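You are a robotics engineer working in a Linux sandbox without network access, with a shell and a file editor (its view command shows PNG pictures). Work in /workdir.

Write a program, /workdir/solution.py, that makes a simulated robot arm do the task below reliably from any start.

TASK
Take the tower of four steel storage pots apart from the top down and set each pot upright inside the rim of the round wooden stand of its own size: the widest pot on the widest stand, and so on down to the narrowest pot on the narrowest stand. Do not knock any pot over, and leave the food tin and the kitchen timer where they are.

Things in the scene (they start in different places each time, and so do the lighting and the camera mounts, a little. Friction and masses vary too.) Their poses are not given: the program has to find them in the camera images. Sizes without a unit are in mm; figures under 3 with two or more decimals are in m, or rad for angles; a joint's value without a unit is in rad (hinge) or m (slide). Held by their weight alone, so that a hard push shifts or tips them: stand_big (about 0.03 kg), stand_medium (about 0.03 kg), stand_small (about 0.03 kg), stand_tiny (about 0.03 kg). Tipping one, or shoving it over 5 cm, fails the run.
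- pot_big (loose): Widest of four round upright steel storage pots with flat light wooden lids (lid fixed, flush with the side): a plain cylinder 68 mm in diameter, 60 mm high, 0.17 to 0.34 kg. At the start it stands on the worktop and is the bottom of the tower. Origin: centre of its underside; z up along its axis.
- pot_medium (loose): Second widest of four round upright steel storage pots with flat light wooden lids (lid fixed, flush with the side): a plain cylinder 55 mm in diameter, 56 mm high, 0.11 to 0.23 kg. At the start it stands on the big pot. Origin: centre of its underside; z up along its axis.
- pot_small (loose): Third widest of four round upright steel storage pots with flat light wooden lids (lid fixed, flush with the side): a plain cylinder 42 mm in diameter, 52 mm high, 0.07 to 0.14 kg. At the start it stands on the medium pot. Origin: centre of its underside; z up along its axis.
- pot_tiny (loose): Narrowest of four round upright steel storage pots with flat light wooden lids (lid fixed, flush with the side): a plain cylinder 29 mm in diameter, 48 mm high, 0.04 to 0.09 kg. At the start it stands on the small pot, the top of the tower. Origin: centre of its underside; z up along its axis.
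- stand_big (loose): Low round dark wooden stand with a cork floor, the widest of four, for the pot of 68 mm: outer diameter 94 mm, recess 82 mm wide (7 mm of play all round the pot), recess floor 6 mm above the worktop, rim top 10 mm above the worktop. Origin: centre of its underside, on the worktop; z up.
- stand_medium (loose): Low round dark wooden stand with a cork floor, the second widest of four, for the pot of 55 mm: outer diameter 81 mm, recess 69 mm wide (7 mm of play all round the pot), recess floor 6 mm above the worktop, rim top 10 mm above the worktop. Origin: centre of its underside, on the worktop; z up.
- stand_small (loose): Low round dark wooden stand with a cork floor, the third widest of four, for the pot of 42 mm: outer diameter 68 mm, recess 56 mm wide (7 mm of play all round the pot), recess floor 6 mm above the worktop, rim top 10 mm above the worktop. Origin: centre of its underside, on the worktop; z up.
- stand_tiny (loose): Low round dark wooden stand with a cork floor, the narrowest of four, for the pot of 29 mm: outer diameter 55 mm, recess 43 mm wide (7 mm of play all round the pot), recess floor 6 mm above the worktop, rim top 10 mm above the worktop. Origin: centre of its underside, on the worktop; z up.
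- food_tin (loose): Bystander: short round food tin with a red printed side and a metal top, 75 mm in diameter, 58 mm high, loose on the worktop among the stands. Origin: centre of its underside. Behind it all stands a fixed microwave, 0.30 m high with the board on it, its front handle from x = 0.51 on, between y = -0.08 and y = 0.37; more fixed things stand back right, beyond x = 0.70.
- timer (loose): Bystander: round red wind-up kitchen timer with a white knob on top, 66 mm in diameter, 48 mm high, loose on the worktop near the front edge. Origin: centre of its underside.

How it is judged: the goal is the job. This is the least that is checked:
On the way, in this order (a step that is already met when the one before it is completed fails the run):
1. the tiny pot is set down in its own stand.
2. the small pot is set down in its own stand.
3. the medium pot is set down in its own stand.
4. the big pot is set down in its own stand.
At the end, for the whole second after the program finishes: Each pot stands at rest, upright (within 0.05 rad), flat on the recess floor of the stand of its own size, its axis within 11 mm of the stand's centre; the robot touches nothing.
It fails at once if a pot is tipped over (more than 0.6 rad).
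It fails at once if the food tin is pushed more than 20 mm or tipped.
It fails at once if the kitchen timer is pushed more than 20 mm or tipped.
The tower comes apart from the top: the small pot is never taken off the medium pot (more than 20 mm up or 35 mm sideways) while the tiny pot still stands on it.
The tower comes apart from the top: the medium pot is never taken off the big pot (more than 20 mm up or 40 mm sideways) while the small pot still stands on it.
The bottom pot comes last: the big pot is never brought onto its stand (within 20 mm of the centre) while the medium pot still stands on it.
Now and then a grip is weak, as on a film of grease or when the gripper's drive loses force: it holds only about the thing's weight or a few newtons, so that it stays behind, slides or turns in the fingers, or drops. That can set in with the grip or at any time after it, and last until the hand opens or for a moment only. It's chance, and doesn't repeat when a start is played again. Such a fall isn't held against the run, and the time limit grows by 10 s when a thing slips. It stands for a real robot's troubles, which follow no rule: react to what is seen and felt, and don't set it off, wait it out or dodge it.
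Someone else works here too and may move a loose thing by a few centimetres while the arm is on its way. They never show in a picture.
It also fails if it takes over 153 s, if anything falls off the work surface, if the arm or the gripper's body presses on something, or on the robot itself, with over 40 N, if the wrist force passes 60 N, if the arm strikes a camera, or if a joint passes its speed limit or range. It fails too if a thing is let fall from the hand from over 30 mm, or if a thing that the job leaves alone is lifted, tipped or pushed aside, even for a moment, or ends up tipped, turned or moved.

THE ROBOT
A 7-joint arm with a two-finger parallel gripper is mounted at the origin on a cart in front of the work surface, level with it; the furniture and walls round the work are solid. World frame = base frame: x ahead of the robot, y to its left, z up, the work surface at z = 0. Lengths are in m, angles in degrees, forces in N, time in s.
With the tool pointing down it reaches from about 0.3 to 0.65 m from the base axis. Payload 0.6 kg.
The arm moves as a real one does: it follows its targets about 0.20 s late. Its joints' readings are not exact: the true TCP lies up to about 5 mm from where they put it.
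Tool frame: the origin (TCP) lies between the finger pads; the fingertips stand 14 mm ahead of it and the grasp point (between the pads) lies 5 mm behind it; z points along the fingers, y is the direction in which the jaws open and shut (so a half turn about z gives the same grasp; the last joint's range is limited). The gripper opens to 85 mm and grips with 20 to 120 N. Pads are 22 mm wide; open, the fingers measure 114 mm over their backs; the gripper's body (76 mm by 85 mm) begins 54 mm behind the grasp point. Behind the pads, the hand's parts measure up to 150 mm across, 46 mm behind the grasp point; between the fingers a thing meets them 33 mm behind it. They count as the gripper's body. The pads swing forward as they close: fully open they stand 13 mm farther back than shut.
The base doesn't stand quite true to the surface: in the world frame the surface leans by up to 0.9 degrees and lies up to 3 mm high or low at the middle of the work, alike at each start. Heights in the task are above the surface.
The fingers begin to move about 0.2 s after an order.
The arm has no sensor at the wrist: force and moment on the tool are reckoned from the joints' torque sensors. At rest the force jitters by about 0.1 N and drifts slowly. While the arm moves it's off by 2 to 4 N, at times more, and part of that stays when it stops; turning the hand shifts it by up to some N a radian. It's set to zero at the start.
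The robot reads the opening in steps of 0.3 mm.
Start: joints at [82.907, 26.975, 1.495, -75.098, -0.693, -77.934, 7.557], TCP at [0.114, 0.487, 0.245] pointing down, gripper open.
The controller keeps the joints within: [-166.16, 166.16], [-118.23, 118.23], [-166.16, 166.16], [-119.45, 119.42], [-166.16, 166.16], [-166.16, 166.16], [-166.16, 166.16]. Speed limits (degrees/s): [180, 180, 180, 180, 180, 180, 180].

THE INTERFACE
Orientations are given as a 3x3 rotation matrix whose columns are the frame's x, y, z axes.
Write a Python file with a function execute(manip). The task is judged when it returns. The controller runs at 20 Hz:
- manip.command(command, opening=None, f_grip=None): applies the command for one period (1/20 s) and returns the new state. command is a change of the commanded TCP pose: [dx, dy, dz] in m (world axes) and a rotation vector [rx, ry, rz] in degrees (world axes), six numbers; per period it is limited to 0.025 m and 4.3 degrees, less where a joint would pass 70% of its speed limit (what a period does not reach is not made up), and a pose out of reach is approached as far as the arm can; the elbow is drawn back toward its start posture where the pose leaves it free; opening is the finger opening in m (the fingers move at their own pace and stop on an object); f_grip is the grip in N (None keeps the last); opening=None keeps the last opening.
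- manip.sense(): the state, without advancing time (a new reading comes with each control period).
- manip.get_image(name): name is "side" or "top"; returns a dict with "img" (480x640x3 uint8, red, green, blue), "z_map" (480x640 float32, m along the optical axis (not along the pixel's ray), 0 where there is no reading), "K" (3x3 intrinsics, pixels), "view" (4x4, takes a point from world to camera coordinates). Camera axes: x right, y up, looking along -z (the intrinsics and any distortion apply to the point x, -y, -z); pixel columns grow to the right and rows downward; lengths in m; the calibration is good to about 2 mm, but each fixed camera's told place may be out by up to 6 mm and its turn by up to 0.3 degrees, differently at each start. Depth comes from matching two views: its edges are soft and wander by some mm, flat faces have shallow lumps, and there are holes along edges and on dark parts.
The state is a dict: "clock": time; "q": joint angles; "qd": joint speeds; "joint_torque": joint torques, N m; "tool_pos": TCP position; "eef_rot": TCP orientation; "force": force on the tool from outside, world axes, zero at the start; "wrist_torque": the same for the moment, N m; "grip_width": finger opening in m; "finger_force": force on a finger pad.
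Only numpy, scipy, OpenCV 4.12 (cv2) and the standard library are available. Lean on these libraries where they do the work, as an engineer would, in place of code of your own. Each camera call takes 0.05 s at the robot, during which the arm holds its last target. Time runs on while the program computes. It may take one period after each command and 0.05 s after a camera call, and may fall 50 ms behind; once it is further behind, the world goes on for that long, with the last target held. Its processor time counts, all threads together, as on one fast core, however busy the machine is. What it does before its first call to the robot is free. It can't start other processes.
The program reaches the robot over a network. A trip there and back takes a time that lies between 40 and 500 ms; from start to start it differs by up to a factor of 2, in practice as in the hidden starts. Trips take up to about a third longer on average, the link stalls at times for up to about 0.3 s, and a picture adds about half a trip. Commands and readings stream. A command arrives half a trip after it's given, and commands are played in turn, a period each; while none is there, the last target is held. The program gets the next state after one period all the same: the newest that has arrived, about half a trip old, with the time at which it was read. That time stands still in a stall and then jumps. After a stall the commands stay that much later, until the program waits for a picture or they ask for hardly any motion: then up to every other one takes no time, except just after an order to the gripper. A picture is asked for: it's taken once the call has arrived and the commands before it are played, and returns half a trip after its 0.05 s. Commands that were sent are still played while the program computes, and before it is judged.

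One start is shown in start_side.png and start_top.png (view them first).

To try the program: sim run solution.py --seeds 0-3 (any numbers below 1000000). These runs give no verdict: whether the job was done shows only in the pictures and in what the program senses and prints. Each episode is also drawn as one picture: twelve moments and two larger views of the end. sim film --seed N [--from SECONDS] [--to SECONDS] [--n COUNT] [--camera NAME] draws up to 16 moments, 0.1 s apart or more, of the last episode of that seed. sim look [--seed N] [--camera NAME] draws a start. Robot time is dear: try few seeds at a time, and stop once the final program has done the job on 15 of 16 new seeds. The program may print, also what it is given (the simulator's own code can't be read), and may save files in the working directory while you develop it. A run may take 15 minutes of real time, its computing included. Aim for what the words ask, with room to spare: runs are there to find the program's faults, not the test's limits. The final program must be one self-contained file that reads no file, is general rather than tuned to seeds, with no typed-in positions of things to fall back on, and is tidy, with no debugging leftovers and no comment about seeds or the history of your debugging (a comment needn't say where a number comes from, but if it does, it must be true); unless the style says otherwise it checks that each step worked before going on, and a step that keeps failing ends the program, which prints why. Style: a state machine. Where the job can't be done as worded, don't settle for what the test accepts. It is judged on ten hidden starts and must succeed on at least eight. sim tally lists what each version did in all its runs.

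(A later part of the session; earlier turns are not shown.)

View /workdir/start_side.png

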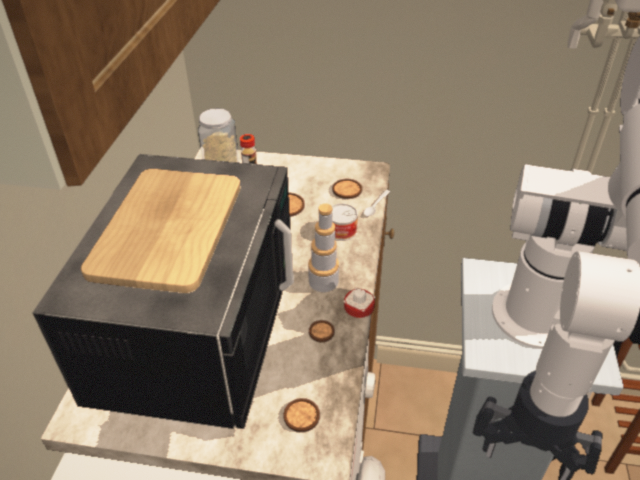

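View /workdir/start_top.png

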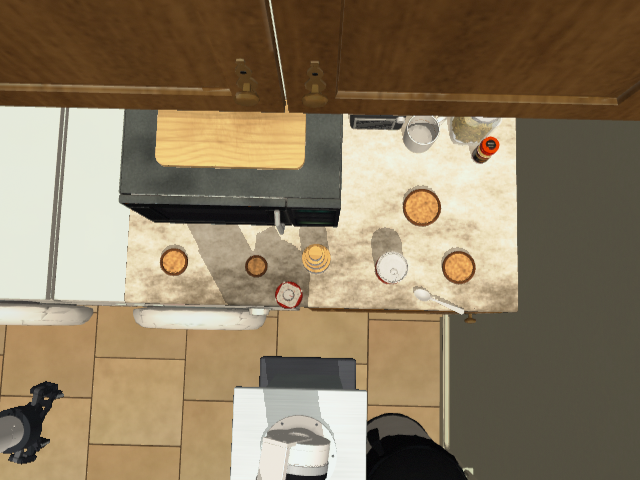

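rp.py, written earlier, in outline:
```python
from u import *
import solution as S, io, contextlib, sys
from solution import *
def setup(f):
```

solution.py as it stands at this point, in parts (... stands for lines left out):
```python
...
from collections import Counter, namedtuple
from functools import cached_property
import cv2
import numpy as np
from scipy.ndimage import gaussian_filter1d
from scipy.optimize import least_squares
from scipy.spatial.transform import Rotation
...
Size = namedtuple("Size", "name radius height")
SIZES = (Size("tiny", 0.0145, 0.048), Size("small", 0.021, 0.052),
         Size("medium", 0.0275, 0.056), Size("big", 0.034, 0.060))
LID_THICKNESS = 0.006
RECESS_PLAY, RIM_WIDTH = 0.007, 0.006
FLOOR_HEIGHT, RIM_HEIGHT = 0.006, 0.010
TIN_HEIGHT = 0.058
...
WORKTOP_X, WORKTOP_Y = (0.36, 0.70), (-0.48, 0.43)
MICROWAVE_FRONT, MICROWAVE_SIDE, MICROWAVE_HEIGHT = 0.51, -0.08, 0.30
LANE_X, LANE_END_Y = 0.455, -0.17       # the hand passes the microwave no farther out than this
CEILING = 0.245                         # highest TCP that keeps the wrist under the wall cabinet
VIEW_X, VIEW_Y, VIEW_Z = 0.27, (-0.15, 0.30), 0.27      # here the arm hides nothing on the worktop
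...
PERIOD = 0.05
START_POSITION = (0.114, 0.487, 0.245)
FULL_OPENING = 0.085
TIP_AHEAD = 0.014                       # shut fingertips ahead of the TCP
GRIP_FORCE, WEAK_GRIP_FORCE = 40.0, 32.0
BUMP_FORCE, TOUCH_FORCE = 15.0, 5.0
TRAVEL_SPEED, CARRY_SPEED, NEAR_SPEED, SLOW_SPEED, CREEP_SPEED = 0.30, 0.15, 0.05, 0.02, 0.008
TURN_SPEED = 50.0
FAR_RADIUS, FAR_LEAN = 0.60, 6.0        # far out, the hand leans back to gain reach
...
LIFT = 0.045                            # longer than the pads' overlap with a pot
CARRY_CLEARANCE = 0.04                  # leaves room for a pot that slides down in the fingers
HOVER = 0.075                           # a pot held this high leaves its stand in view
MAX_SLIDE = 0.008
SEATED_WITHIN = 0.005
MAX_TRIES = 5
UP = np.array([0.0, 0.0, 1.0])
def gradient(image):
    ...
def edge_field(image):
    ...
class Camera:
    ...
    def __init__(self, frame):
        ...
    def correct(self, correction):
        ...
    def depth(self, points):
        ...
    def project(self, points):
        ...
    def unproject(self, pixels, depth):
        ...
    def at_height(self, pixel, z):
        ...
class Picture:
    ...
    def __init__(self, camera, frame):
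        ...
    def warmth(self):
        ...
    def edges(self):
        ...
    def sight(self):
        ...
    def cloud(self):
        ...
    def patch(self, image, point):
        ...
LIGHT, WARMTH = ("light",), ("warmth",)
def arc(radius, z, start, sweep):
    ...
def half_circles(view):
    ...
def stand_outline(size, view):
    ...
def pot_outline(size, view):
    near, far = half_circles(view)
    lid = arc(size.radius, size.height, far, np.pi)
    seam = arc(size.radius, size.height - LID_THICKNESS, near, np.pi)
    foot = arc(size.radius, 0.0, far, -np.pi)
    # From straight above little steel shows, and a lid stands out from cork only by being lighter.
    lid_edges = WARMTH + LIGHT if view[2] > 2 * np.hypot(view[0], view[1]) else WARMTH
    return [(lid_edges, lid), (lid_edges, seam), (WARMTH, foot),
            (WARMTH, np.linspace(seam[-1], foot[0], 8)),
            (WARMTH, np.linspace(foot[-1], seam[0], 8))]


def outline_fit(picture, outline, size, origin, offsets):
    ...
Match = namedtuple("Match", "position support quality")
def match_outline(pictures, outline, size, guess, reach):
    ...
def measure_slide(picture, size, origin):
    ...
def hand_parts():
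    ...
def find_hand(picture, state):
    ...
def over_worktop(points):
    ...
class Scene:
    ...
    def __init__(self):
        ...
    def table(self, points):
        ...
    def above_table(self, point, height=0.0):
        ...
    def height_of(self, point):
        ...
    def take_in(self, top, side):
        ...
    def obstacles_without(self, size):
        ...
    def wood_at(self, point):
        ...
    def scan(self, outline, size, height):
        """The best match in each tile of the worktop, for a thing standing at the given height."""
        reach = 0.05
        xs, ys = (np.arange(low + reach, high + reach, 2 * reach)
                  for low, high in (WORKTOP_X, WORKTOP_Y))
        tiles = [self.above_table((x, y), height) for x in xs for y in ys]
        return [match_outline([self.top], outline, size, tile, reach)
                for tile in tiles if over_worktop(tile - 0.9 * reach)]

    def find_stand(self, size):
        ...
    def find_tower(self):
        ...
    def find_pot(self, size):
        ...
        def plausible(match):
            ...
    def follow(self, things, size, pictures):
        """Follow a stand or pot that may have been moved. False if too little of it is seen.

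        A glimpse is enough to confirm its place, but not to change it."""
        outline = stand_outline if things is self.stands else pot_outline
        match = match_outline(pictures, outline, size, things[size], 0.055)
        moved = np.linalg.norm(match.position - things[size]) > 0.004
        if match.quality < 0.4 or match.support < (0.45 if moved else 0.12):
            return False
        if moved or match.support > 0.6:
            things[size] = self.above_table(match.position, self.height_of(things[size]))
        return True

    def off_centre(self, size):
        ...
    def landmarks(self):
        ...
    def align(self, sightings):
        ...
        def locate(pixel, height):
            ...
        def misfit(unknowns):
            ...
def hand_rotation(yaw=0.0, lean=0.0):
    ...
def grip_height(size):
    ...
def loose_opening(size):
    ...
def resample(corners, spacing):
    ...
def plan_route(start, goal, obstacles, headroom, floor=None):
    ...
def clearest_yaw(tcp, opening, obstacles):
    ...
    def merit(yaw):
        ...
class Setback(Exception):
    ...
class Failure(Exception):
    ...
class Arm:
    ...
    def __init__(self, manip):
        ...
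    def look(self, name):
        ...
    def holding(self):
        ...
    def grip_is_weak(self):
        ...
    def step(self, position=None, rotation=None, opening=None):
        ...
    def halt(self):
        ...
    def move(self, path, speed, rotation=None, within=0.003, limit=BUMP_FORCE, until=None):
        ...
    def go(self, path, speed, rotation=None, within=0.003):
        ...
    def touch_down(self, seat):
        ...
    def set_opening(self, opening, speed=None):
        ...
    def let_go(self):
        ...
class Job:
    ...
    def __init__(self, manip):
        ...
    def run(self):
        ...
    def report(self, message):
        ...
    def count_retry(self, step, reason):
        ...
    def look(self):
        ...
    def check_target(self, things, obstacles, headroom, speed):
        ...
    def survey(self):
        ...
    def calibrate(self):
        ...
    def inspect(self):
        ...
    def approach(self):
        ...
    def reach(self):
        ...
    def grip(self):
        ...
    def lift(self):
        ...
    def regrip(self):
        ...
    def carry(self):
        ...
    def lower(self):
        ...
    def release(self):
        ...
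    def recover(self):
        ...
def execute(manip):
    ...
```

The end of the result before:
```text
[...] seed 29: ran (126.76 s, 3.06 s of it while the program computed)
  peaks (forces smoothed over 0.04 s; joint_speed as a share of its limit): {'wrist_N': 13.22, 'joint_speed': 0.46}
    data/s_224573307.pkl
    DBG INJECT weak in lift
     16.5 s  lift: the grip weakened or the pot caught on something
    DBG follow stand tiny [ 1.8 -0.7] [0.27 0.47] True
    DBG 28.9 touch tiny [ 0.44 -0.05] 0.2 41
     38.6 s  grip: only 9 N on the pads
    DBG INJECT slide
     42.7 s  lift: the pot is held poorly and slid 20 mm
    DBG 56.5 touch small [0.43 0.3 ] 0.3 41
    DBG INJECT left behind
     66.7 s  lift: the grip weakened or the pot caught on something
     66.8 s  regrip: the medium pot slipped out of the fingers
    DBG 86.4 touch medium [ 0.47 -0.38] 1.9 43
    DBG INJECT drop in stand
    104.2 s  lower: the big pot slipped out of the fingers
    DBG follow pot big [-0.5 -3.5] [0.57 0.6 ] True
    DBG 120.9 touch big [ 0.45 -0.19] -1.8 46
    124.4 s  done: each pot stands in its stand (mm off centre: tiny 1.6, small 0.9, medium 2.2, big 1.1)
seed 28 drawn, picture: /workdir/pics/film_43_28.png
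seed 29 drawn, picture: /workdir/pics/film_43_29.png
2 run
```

```bash
cd /workdir; awk 'length>100{print FILENAME": "FNR}' solution.py; grep -niE "dbg|seed|open\(" solution.py; sim run solution.py --seeds 1000-1007 > f1.txt; grep -v printed f1.txt
```

```text
seed 1000: ran (95.1 s, 1.2 s of it while the program computed)
  peaks (forces smoothed over 0.04 s; joint_speed as a share of its limit): {'wrist_N': 10.55, 'joint_speed': 0.46}; upsets: ['stand_tiny was moved 30 mm at 10.6 s']
     93.7 s  done: each pot stands in its stand (mm off centre: tiny 0.6, small 1.3, medium 1.3, big 1.3)
seed 1001: ran (120.19 s, 1.38 s of it while the program computed)
  peaks (forces smoothed over 0.04 s; joint_speed as a share of its limit): {'wrist_N': 12.02, 'joint_speed': 0.46}; upsets: ['stand_tiny was moved 31 mm at 32.2 s']
     19.9 s  lift: the grip weakened or the pot caught on something
     20.1 s  regrip: the tiny pot slipped out of the fingers
     97.9 s  carry: the big pot slipped out of the fingers
    118.8 s  done: each pot stands in its stand (mm off centre: tiny 1.4, small 0.9, medium 0.6, big 1.5)
seed 1002: ran (92.25 s, 1.19 s of it while the program computed)
  peaks (forces smoothed over 0.04 s; joint_speed as a share of its limit): {'wrist_N': 11.05, 'joint_speed': 0.46}
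     90.8 s  done: each pot stands in its stand (mm off centre: tiny 1.1, small 2.6, medium 2.7, big 0.6)
seed 1003: ran (102.53 s, 1.06 s of it while the program computed)
  peaks (forces smoothed over 0.04 s; joint_speed as a share of its limit): {'wrist_N': 11.41, 'joint_speed': 0.46}; upsets: ['stand_tiny was moved 34 mm at 6.0 s']
    101.1 s  done: each pot stands in its stand (mm off centre: tiny 0.5, small 1.1, medium 1.0, big 2.3)
seed 1004: ran (106.42 s, 1.07 s of it while the program computed)
  peaks (forces smoothed over 0.04 s; joint_speed as a share of its limit): {'wrist_N': 13.24, 'joint_speed': 0.46}; upsets: ['stand_tiny was moved 32 mm at 10.1 s']
     35.1 s  grip: only 22 N on the pads
    105.0 s  done: each pot stands in its stand (mm off centre: tiny 0.6, small 1.7, medium 3.2, big 1.8)
seed 1005: ran (95.71 s, 1.08 s of it while the program computed)
  peaks (forces smoothed over 0.04 s; joint_speed as a share of its limit): {'wrist_N': 10.48, 'joint_speed': 0.46}
     94.3 s  done: each pot stands in its stand (mm off centre: tiny 1.3, small 0.6, medium 1.4, big 0.3)
seed 1006: ran (87.96 s, 1.19 s of it while the program computed)
  peaks (forces smoothed over 0.04 s; joint_speed as a share of its limit): {'wrist_N': 12.65, 'joint_speed': 0.46}; upsets: ['stand_tiny was moved 27 mm at 18.3 s']
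     86.5 s  done: each pot stands in its stand (mm off centre: tiny 1.5, small 1.0, medium 1.0, big 1.0)
seed 1007: ran (35.2 s, 1.09 s of it while the program computed)
  peaks (forces smoothed over 0.04 s; joint_speed as a share of its limit): {'wrist_N': 1.08, 'joint_speed': 0.46}
     12.3 s  approach: the target is not where it was
     17.7 s  approach: the target is not where it was
     22.9 s  approach: the target is not where it was
     28.6 s  approach: the target is not where it was
     33.9 s  approach: the target is not where it was
     33.9 s  stopped: approach failed 5 times: the target is not where it was
seed 1000 drawn, picture: /workdir/pics/film_51_1000.png
seed 1001 drawn, picture: /workdir/pics/film_51_1001.png
seed 1002 drawn, picture: /workdir/pics/film_51_1002.png
seed 1003 drawn, picture: /workdir/pics/film_51_1003.png
seed 1004 drawn, picture: /workdir/pics/film_51_1004.png
seed 1005 drawn, picture: /workdir/pics/film_51_1005.png
seed 1006 drawn, picture: /workdir/pics/film_51_1006.png
seed 1007 drawn, picture: /workdir/pics/film_51_1007.png
8 run
```

```bash
cd /workdir; python3 mkdev.py; sim run dev.py --seeds 1007 | tee o5.txt | head -12; f=$(grep -o 'data/s_.*pkl' o5.txt); python3 -c "
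from rp import *
log,p,P,sc=setup('$f');z=SIZES[0];print(sc.pots)
sc.take_in(P[6],P[7]);sc.find_pot(z);print(sc.pots[z])
T=[]
for i in range(6,12):
  m=match_outline([P[i]],pot_outline,z,sc.pots[z],.055);print(p[i][0],p[i][1]['tool_pos'].round(3),(m.position-sc.pots[z])*1e3,m[1:],outline_fit(P[i],pot_outline,z,sc.pots[z],np.zeros((1,3))).ravel())
  c=P[i].camera.project(sc.pots[z]);t=cv2.getRectSubPix(p[i][2]['img'][...,::-1].copy(),(101,101),tuple(c));t=cv2.resize(t,None,fx=5,fy=5,interpolation=cv2.INTER_CUBIC)
  for k,l in pot_outline(z,P[i].camera.position-sc.pots[z]): cv2.polylines(t,[((P[i].camera.project(l+sc.pots[z])-c+50.5)*5).astype('i4')],False,(0,255,0))
  T.append(t)
cv2.imwrite('pics/m.png',np.vstack([np.hstack(T[::2]),np.hstack(T[1::2])]))
"; sim film --seed 1001 --from 96.5 --to 99.5 --n 12 --camera side
```

View /workdir/pics/m.png

View /workdir/pics/film_51_1001.png

```text
seed 1007: ran (104.12 s, 2.66 s of it while the program computed)
  peaks (forces smoothed over 0.04 s; joint_speed as a share of its limit): {'wrist_N': 11.89, 'joint_speed': 0.46}; upsets: ['stand_tiny was moved 19 mm at 26.1 s']
  printed:
    data/s_225051546.pkl
    DBG follow pot tiny [-0.7  1. ] [0.46 0.35] False
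    DBG follow pot tiny [-0.7  0.5] [0.64 0.38] False
     12.4 s  approach: the target is not where it was
    DBG follow pot tiny [-0.7  0.5] [0.46 0.38] False
    DBG follow stand tiny [-44. -53.] [0.15 0.1 ] False
    DBG follow stand tiny [ 8.2 16.8] [0.67 0.67] True
    DBG 40.2 touch tiny [ 0.61 -0.27] 2.2 40
    DBG 59.1 touch small [0.45 0.15] 0.1 41
{Size(name='tiny', radius=0.0145, height=0.048): array([ 0.44652428, -0.05883147,  0.16586815]), Size(name='small', radius=0.021, height=0.052): array([ 0.44809258, -0.056461  ,  0.11384986]), Size(name='medium', radius=0.0275, height=0.056): array([ 0.44664278, -0.05758237,  0.05786078]), Size(name='big', radius=0.034, height=0.06): array([ 0.445693  , -0.06070162, -0.00211876])}
[ 0.44677428 -0.05933147  0.16586815]
top [ 0.273 -0.152  0.271] [-0.25  0.25  0.  ] (np.float64(0.4624903997219481), np.float64(0.4624903992594577)) [0.45785208 1.        ]
side [ 0.271 -0.151  0.27 ] [-32.   0.   0.] (np.float64(0.2670955724218568), np.float64(0.2670955721547612)) [0.22977967 0.67261234]
top [ 0.406 -0.06   0.241] [ 4.75 -0.5   0.  ] (np.float64(0.32832762268515026), np.float64(0.49123533950304626)) [0.1995588  0.52353233]
side [ 0.407 -0.06   0.241] [-32.5    4.25   0.  ] (np.float64(0.2515588509275368), np.float64(0.35302782711743175)) [0.22533629 0.81362071]
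top [0.407 0.053 0.241] [-0.25  0.25  0.  ] (np.float64(0.4606238857561031), np.float64(0.46062388529547915)) [0.45555742 1.        ]
side [0.407 0.054 0.241] [-2.75  1.5   0.  ] (np.float64(0.18890138564881623), np.float64(0.2911901917090807)) [0.16660925 0.69731387]
picture: /workdir/pics/part_2_1001.png
```

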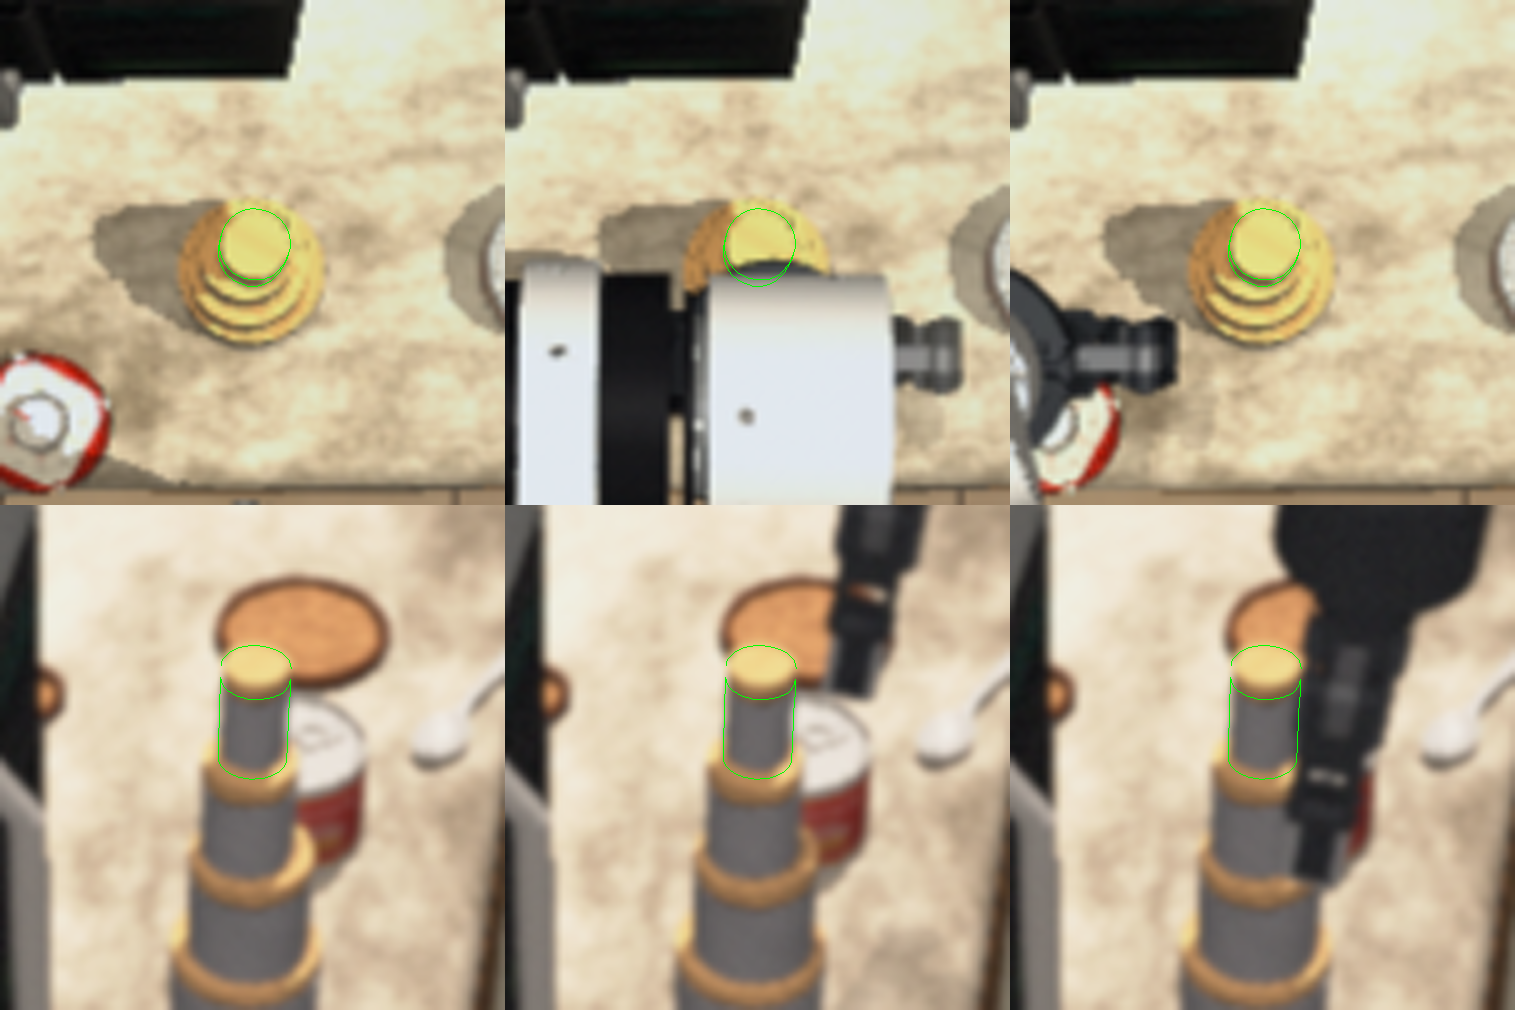

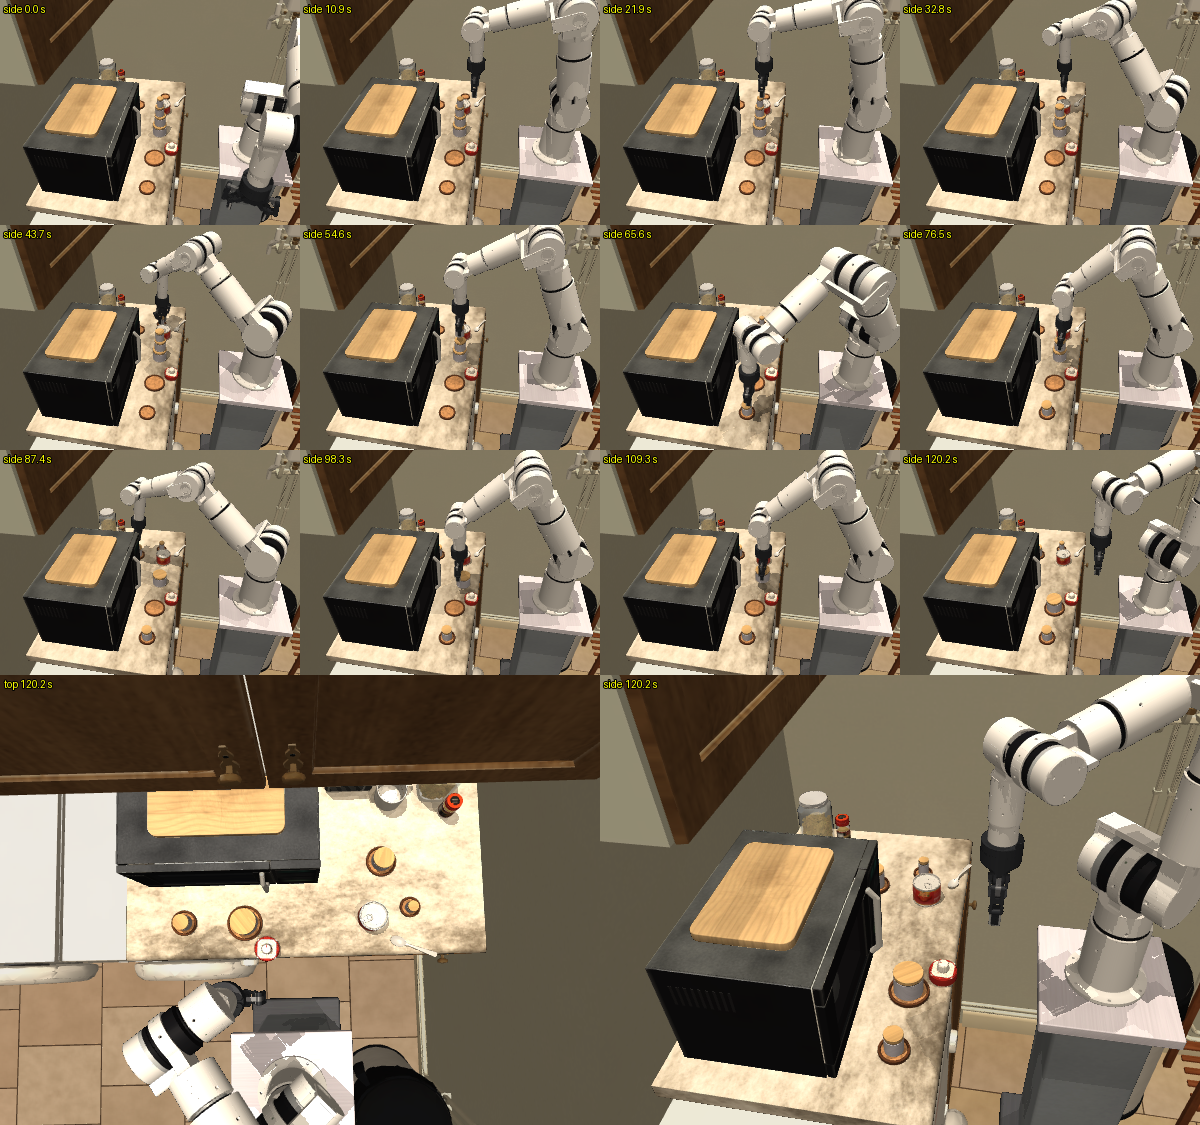

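```bash
cd /workdir; python3 - <<'E'
s=open('solution.py').read()
s=s.replace('''    # From straight above little steel shows, and a lid stands out from cork only by being lighter.
    lid_edges = WARMTH + LIGHT if view[2] > 2 * np.hypot(view[0], view[1]) else WARMTH
    return [(lid_edges, lid), (lid_edges, seam), (WARMTH, foot),
''','''    # A lid stands out from cork only by being lighter, and from above little steel shows.
    from_above = view[2] > 2 * np.hypot(view[0], view[1])
    return [(WARMTH + LIGHT, lid), (WARMTH + LIGHT if from_above else WARMTH, seam), (WARMTH, foot),
''')
s=s.replace('''        moved = np.linalg.norm(match.position - things[size]) > 0.004
        if match.quality < 0.4 or match.support < (0.45 if moved else 0.12):
            return False
        if moved or match.support > 0.6:
            things[size] = self.above_table(match.position, self.height_of(things[size]))
        return True
''','''        moved = np.linalg.norm(match.position - things[size]) > 0.004
        if match.quality > 0.4 and match.support > (0.45 if moved else 0.6):
            things[size] = self.above_table(match.position, self.height_of(things[size]))
            return True
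        return not moved and match.support > 0.12
''')
open('solution.py','w').write(s)
E
cat > t5.py <<'E'
from rp import *
from multiprocessing import Pool
def one(f):
    cv2.setNumThreads(1);log,p,P,sc=setup(f);o=[];sl=[];z=None
    for i in range(6,len(p)-1):
      n,s,r=p[i]
      if n=='side' and p[i-1][0]=='side' and s['finger_force']>15:
        q=size_of(s['grip_width']);sl.append(round(1e3*measure_slide(P[i],q,s['tool_pos']-grip_height(q)*UP)))
      if n!='top':continue
      if s['tool_pos'][0]<.3:
        sc.take_in(P[i],P[i+1]);z=None
        for q in SIZES:
          sc.follow(sc.stands,q,[P[i]])
          if not sc.find_pot(q):o.append('LOST');break
          if sc.off_centre(q)>.007:z=q;break
      elif z and s['finger_force']<5:
        R=[]
        for d in ((0,0),(.02,.025),(-.03,.01)):
          t=sc.pots[z].copy();sc.pots[z]=t+(*d,0);ok=sc.follow(sc.pots,z,P[i:i+2]);e=np.linalg.norm(sc.pots[z]-t)*1e3;sc.pots[z]=t;R.append('%.0f'%e if ok else '-')
        o.append(z.name[0]+'/'.join(R))
    return f[-13:-4],' '.join(o),sl
with Pool(4) as pl:
  for r in pl.map(one,sorted(glob.glob('data/[rs]_*'))):print(*r)
E
OMP_NUM_THREADS=1 OPENBLAS_NUM_THREADS=1 python3 t5.py; awk 'length>100{print FILENAME": "FNR}' solution.py
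```

```text
223313485 t1/1/1 s0/1/0 m0/0/0 b1/0/1 [-3, 1, 6, 1]
223313537 t1/1/1 s1/1/1 m0/1/0 b1/1/1 [2, 1, 1, 2]
223313554 t0/0/0 s1/1/1 m1/1/1 b0/0/0 [-4, 24, 0, 0]
223313562 t0/1/1 s0/1/1 m0/1/1 b0/1/1 [-1, 2, 3, 2]
223440272 t0/-/- s1/1/0 m0/0/0 b0/1/1 [-3, 4, 2, 1]
223442306 t0/0/0 s1/1/1 m1/1/1 m1/1/1 b1/1/1 [0, 1, 0, 0]
223457374 t1/1/1 s1/1/0 m1/1/1 b1/1/1 [-2, 0, -1, 0]
223467833 t0/1/1 s0/-/- m0/-/- b0/-/- b0/0/0 [-4, -4, 0, 0]
224040981 t0/-/- s0/-/- m1/1/1 b0/2/2 [0, 1, -1, 0]
224041032 t0/1/1 s0/-/- m-/-/- b0/-/- [-3, -3, 0, 0]
224041066 t0/0/0 s0/1/0 m0/0/0 b0/1/0 [-3, -2, -2, -3]
224041209 t0/2/- s2/2/2 m0/1/1 b0/1/1 [-3, 0, 0, -1]
224160378 t0/1/1 s0/2/2 m0/1/1 b0/3/3 [-3, 0, -1, 1]
224166841 t0/3/3 s0/0/0 m0/0/0 b1/1/1 [-3, -1, 4, -1]
224183165 t1/1/1 s1/1/1 m0/0/0 b0/1/0 [-4, -3, -3, -4]
224218251 t1/0/1 s0/0/0 m1/1/1 b0/0/0 [-3, -3, -3, 0]
224356816 t0/1/1 s0/-/- LOST LOST LOST LOST LOST [0, 2]
224356827 t0/-/2 s1/1/1 s3/4/3 m0/1/1 LOST LOST LOST [-3, -1, -2, 0, 0, -1]
224356857 t0/2/2 s0/-/- LOST LOST LOST LOST LOST [-1, 0]
224356902 t0/0/1 LOST LOST LOST LOST LOST [-2]
224400893 t0/1/1 s0/-/- LOST LOST LOST LOST LOST [0, -4]
224433032 t0/1/1 s0/0/0 LOST LOST LOST LOST LOST [-4, -1]
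224573307 t1/1/1 s0/0/0 m0/0/0 m0/0/0 b0/1/0 [-1, -1, 0, 0, 0, -1]
224573327 t1/1/1 s0/0/0 m0/0/0 m1/1/1 b1/1/1 [-1, 0, 0, -1, -1, -1]
225051546 t0/-/1 t0/0/0 t0/-/1 t0/0/0 s0/3/3 m0/1/1 b0/0/1 [-3, -2, -2, -2]
```

```bash
cd /workdir; python3 -c "
from rp import *
log,p,P,sc=setup('data/s_224356827.pkl')
for i in range(6,len(p)-1):
  n,s,r=p[i]
  if n=='top' and s['tool_pos'][0]<.3:
    sc.take_in(P[i],P[i+1])
    for q in SIZES:
      sc.follow(sc.stands,q,[P[i]])
      if not sc.find_pot(q):
        m=match_outline([P[i]],pot_outline,q,sc.stands[q]+.003*UP,.02);pt=m.position+q.height*UP
        print(s['clock'],q.name,m,sc.wood_at(pt),P[i].patch(sc.heights,pt).max(),np.median(P[i].patch(P[i].warmth,pt)),sc.worktop_warmth,sc.pots[q]);cv2.imwrite('pics/m.png',cv2.resize(r['img'][170:330,120:520,::-1],None,fx=4,fy=4));break
      if sc.off_centre(q)>.007:break
"
```

View /workdir/pics/m.png

```text
78.8417 medium Match(position=array([0.43811367, 0.11385918, 0.00019575]), support=np.float64(0.6244389530724799), quality=np.float64(0.6244389524480408)) True 0.061765525 0.5828978 0.22677332 [ 0.43886126 -0.05251287  0.05827068]
90.2583 medium Match(position=array([0.43811367, 0.11385918, 0.00019641]), support=np.float64(0.6222454592149119), quality=np.float64(0.6222454585926662)) True 0.061945636 0.58148664 0.22705749 [ 0.43886126 -0.05251287  0.05827068]
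107.425 medium Match(position=array([0.43786367, 0.11385918, 0.00019575]), support=np.float64(0.6182137539397387), quality=np.float64(0.6182137533215247)) True 0.06112443 0.58128643 0.22612421 [ 0.43886126 -0.05251287  0.05827068]
```

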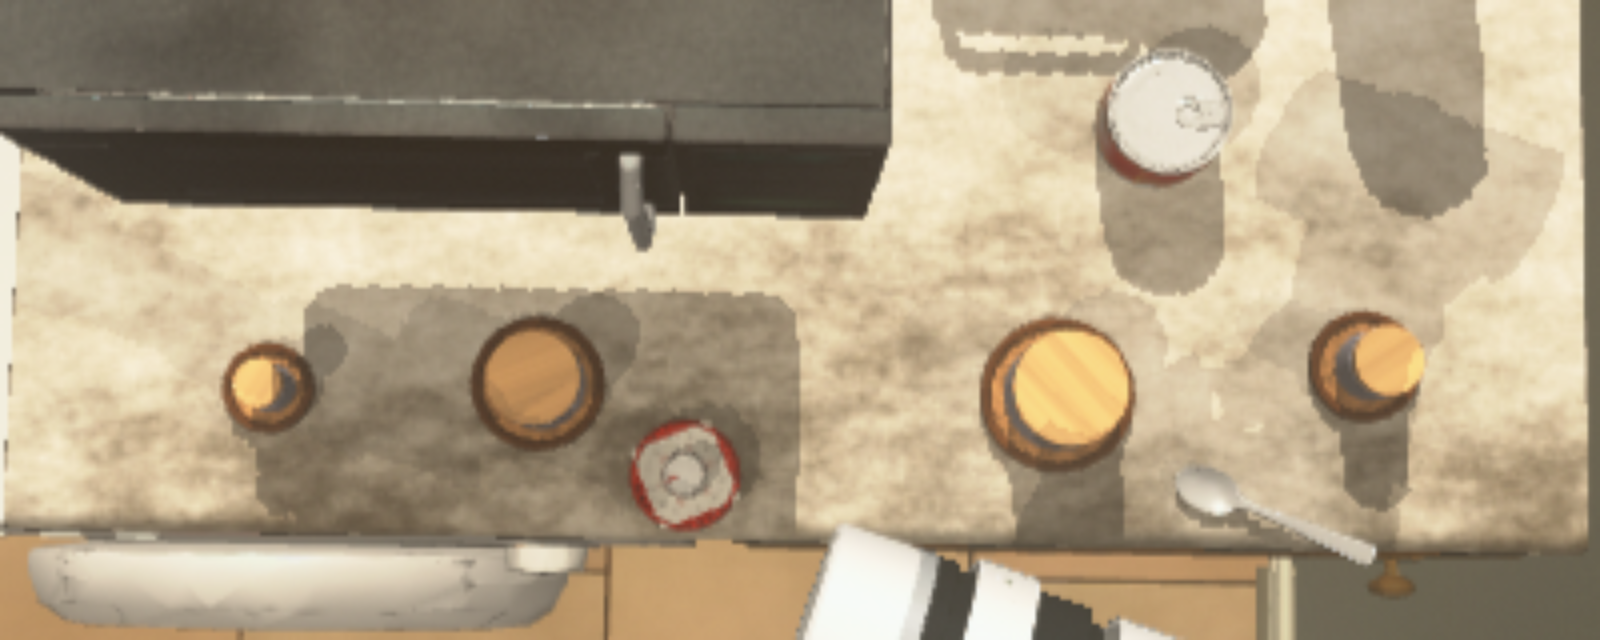

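```bash
cd /workdir; python3 - <<'E'
s=open('solution.py').read()
s=s.replace('''        """The best match in each tile of the worktop, for a thing standing at the given height."""
        reach = 0.05
''','''        """The best match in each tile of the worktop, for a thing standing at the given height.

        The tiles are small, so that a look-alike beside the thing cannot outdo it in its tile."""
        reach = 0.02
''')
open('solution.py','w').write(s)
E
OMP_NUM_THREADS=1 OPENBLAS_NUM_THREADS=1 python3 t5.py | grep LOST; python3 -c "
from rp import *
import time
t=time.time();setup('data/s_224356827.pkl');print(time.time()-t)"; sim run solution.py --seeds 2000-2007 > f2.txt; grep -vE "printed|drawn" f2.txt
```

```text
224356816 t0/1/1 s0/-/- LOST LOST LOST LOST LOST [0, 2]
224356857 t0/2/2 s0/-/- LOST LOST LOST LOST LOST [-1, 0]
224356902 t0/0/1 LOST LOST LOST LOST LOST [-2]
224400893 t0/1/1 s0/-/- LOST LOST LOST LOST LOST [0, -4]
224433032 t0/1/1 s0/0/0 LOST LOST LOST LOST LOST [-4, -1]
1.6931121349334717
seed 2000: ran (86.11 s, 1.71 s of it while the program computed)
  peaks (forces smoothed over 0.04 s; joint_speed as a share of its limit): {'wrist_N': 10.8, 'joint_speed': 0.46}; upsets: ['stand_tiny was moved 18 mm at 7.9 s']
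     84.7 s  done: each pot stands in its stand (mm off centre: tiny 0.9, small 0.8, medium 1.8, big 1.3)
seed 2001: ran (87.81 s, 1.62 s of it while the program computed)
  peaks (forces smoothed over 0.04 s; joint_speed as a share of its limit): {'wrist_N': 11.18, 'joint_speed': 0.46}
     86.4 s  done: each pot stands in its stand (mm off centre: tiny 0.5, small 0.8, medium 0.5, big 2.3)
seed 2002: ran (93.17 s, 1.62 s of it while the program computed)
  peaks (forces smoothed over 0.04 s; joint_speed as a share of its limit): {'wrist_N': 10.71, 'joint_speed': 0.46}
     91.8 s  done: each pot stands in its stand (mm off centre: tiny 1.6, small 1.5, medium 0.7, big 1.1)
seed 2003: ran (88.48 s, 1.66 s of it while the program computed)
  peaks (forces smoothed over 0.04 s; joint_speed as a share of its limit): {'wrist_N': 9.63, 'joint_speed': 0.46}
     55.5 s  grip: only 4 N on the pads
     87.1 s  done: each pot stands in its stand (mm off centre: tiny 1.1, small 0.8, medium 1.8, big 1.1)
seed 2004: ran (87.93 s, 1.59 s of it while the program computed)
  peaks (forces smoothed over 0.04 s; joint_speed as a share of its limit): {'wrist_N': 8.86, 'joint_speed': 0.46}; upsets: ['stand_tiny was moved 35 mm at 18.3 s']
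     35.5 s  grip: only 10 N on the pads
     86.5 s  done: each pot stands in its stand (mm off centre: tiny 1.4, small 0.6, medium 0.8, big 2.4)
seed 2005: ran (97.87 s, 1.52 s of it while the program computed)
  peaks (forces smoothed over 0.04 s; joint_speed as a share of its limit): {'wrist_N': 16.46, 'joint_speed': 0.46}; upsets: ['stand_tiny was moved 27 mm at 18.9 s']
     36.6 s  grip: only 5 N on the pads
     96.5 s  done: each pot stands in its stand (mm off centre: tiny 1.6, small 1.3, medium 1.6, big 1.3)
seed 2006: ran (98.14 s, 1.58 s of it while the program computed)
  peaks (forces smoothed over 0.04 s; joint_speed as a share of its limit): {'wrist_N': 10.78, 'joint_speed': 0.46}; upsets: ['stand_tiny was moved 24 mm at 20.5 s']
     96.7 s  done: each pot stands in its stand (mm off centre: tiny 0.3, small 1.0, medium 0.4, big 0.3)
seed 2007: ran (104.18 s, 1.62 s of it while the program computed)
  peaks (forces smoothed over 0.04 s; joint_speed as a share of its limit): {'wrist_N': 11.77, 'joint_speed': 0.46}; upsets: ['stand_tiny was moved 34 mm at 22.6 s']
     16.0 s  grip: only 3 N on the pads
    102.8 s  done: each pot stands in its stand (mm off centre: tiny 0.7, small 0.6, medium 0.9, big 0.6)
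8 run
```

```bash
cd /workdir; sim run solution.py --seeds 2008-2015 > f3.txt; grep -vE "printed|drawn" f3.txt; sim tally; python3 -c "
import cv2,glob,numpy as np
T=[cv2.imread(sorted(glob.glob(f'pics/film_*_{s}.png'))[-1])[675+150:675+310,100:500] for s in range(2000,2016)]
cv2.imwrite('pics/m.png',cv2.resize(np.vstack([np.hstack(T[i:i+2]) for i in range(0,16,2)]),None,fx=1.6,fy=1.6,interpolation=cv2.INTER_CUBIC))"
```

View /workdir/pics/m.png

```text
seed 2008: ran (99.61 s, 1.57 s of it while the program computed)
  peaks (forces smoothed over 0.04 s; joint_speed as a share of its limit): {'wrist_N': 13.82, 'joint_speed': 0.46}
     98.2 s  done: each pot stands in its stand (mm off centre: tiny 2.0, small 1.8, medium 0.4, big 1.8)
seed 2009: ran (91.38 s, 1.54 s of it while the program computed)
  peaks (forces smoothed over 0.04 s; joint_speed as a share of its limit): {'wrist_N': 10.84, 'joint_speed': 0.46}; upsets: ['stand_tiny was moved 31 mm at 18.7 s']
     90.0 s  done: each pot stands in its stand (mm off centre: tiny 0.4, small 1.0, medium 0.9, big 0.8)
seed 2010: ran (91.49 s, 1.62 s of it while the program computed)
  peaks (forces smoothed over 0.04 s; joint_speed as a share of its limit): {'wrist_N': 9.9, 'joint_speed': 0.46}
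     90.1 s  done: each pot stands in its stand (mm off centre: tiny 2.3, small 0.4, medium 1.5, big 1.6)
seed 2011: ran (93.82 s, 1.55 s of it while the program computed)
  peaks (forces smoothed over 0.04 s; joint_speed as a share of its limit): {'wrist_N': 12.13, 'joint_speed': 0.46}; upsets: ['stand_tiny was moved 30 mm at 18.2 s']
     92.4 s  done: each pot stands in its stand (mm off centre: tiny 1.6, small 1.6, medium 2.2, big 1.8)
seed 2012: ran (98.67 s, 1.49 s of it while the program computed)
  peaks (forces smoothed over 0.04 s; joint_speed as a share of its limit): {'wrist_N': 16.32, 'joint_speed': 0.46}
     53.4 s  grip: only 18 N on the pads
     57.2 s  lift: the grip weakened or the pot caught on something
     97.3 s  done: each pot stands in its stand (mm off centre: tiny 1.8, small 2.1, medium 1.1, big 0.7)
seed 2013: ran (95.81 s, 1.58 s of it while the program computed)
  peaks (forces smoothed over 0.04 s; joint_speed as a share of its limit): {'wrist_N': 10.73, 'joint_speed': 0.46}; upsets: ['stand_tiny was moved 24 mm at 18.9 s']
     94.4 s  done: each pot stands in its stand (mm off centre: tiny 2.0, small 0.4, medium 2.2, big 1.8)
seed 2014: ran (94.62 s, 1.53 s of it while the program computed)
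  peaks (forces smoothed over 0.04 s; joint_speed as a share of its limit): {'wrist_N': 10.9, 'joint_speed': 0.46}; upsets: ['stand_tiny was moved 28 mm at 13.4 s']
     93.2 s  done: each pot stands in its stand (mm off centre: tiny 0.7, small 1.6, medium 1.3, big 1.3)
seed 2015: ran (100.63 s, 1.55 s of it while the program computed)
  peaks (forces smoothed over 0.04 s; joint_speed as a share of its limit): {'wrist_N': 10.8, 'joint_speed': 0.46}; upsets: ['stand_tiny was moved 31 mm at 13.1 s']
     99.2 s  done: each pot stands in its stand (mm off centre: tiny 0.5, small 1.8, medium 1.1, big 1.6)
8 run
versions 1-1: 4 runs
version 2, exp1.py: 1 runs, on seeds 2; peak wrist force 1 N, highest fall 0 mm, largest shift of a thing to be left alone 0 mm
version 3, exp2.py: 6 runs, on seeds 4-9; peak wrist force 1 N, highest fall 0 mm, largest shift of a thing to be left alone 0 mm
version 4, dev.py: 2 runs, on seeds 2-3; peak wrist force 32 N, highest fall 66 mm, largest shift of a thing to be left alone 0 mm
version 5, dev.py: 2 runs, on seeds 2-3; peak wrist force 12 N, highest fall 0 mm, largest shift of a thing to be left alone 0 mm
version 6, dev.py: 4 runs, on seeds 0-1,4-5; peak wrist force 11 N, highest fall 1 mm, largest shift of a thing to be left alone 0 mm
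version 7, dev.py: 8 runs, on seeds 6-13; peak wrist force 21 N, highest fall 0 mm, largest shift of a thing to be left alone 0 mm
version 8, dev.py: 8 runs, on seeds 14-21; peak wrist force 13 N, highest fall 0 mm, largest shift of a thing to be left alone 0 mm
version 9, dev.py: 6 runs, on seeds 22-27; peak wrist force 17 N, highest fall 112 mm, largest shift of a thing to be left alone 2 mm
version 10, dev.py: 2 runs, on seeds 28-29; peak wrist force 14 N, highest fall 5 mm, largest shift of a thing to be left alone 0 mm
version 11, solution.py: 8 runs, on seeds 1000-1007; peak wrist force 13 N, highest fall 16 mm, largest shift of a thing to be left alone 0 mm
version 12, dev.py: 1 runs, on seeds 1007; peak wrist force 12 N, highest fall 0 mm, largest shift of a thing to be left alone 0 mm
version 13, solution.py as it stands: 16 runs, on seeds 2000-2015; peak wrist force 16 N, highest fall 0 mm, largest shift of a thing to be left alone 0 mm
```

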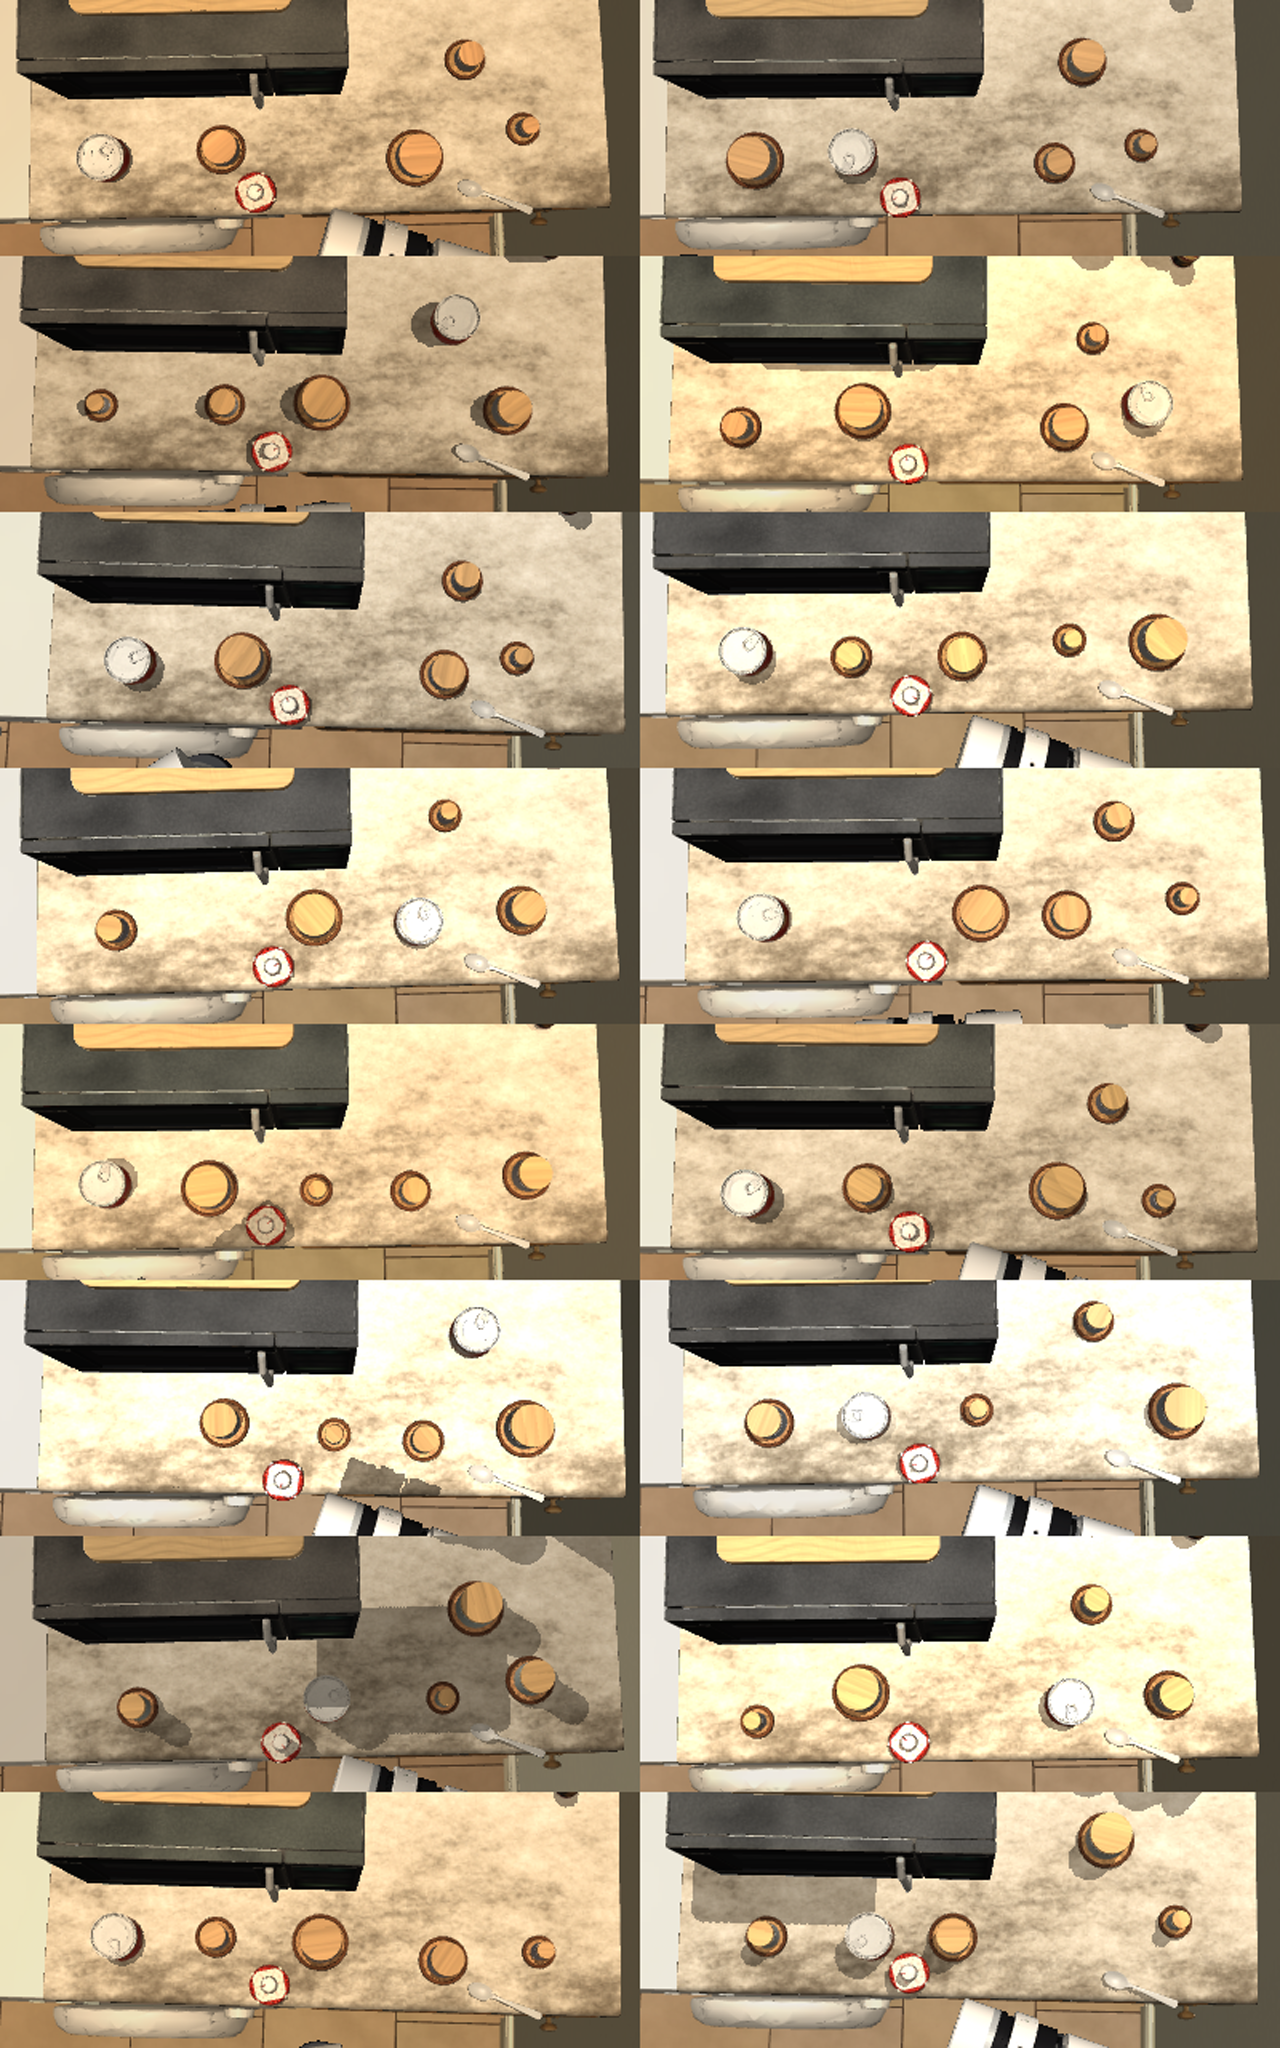

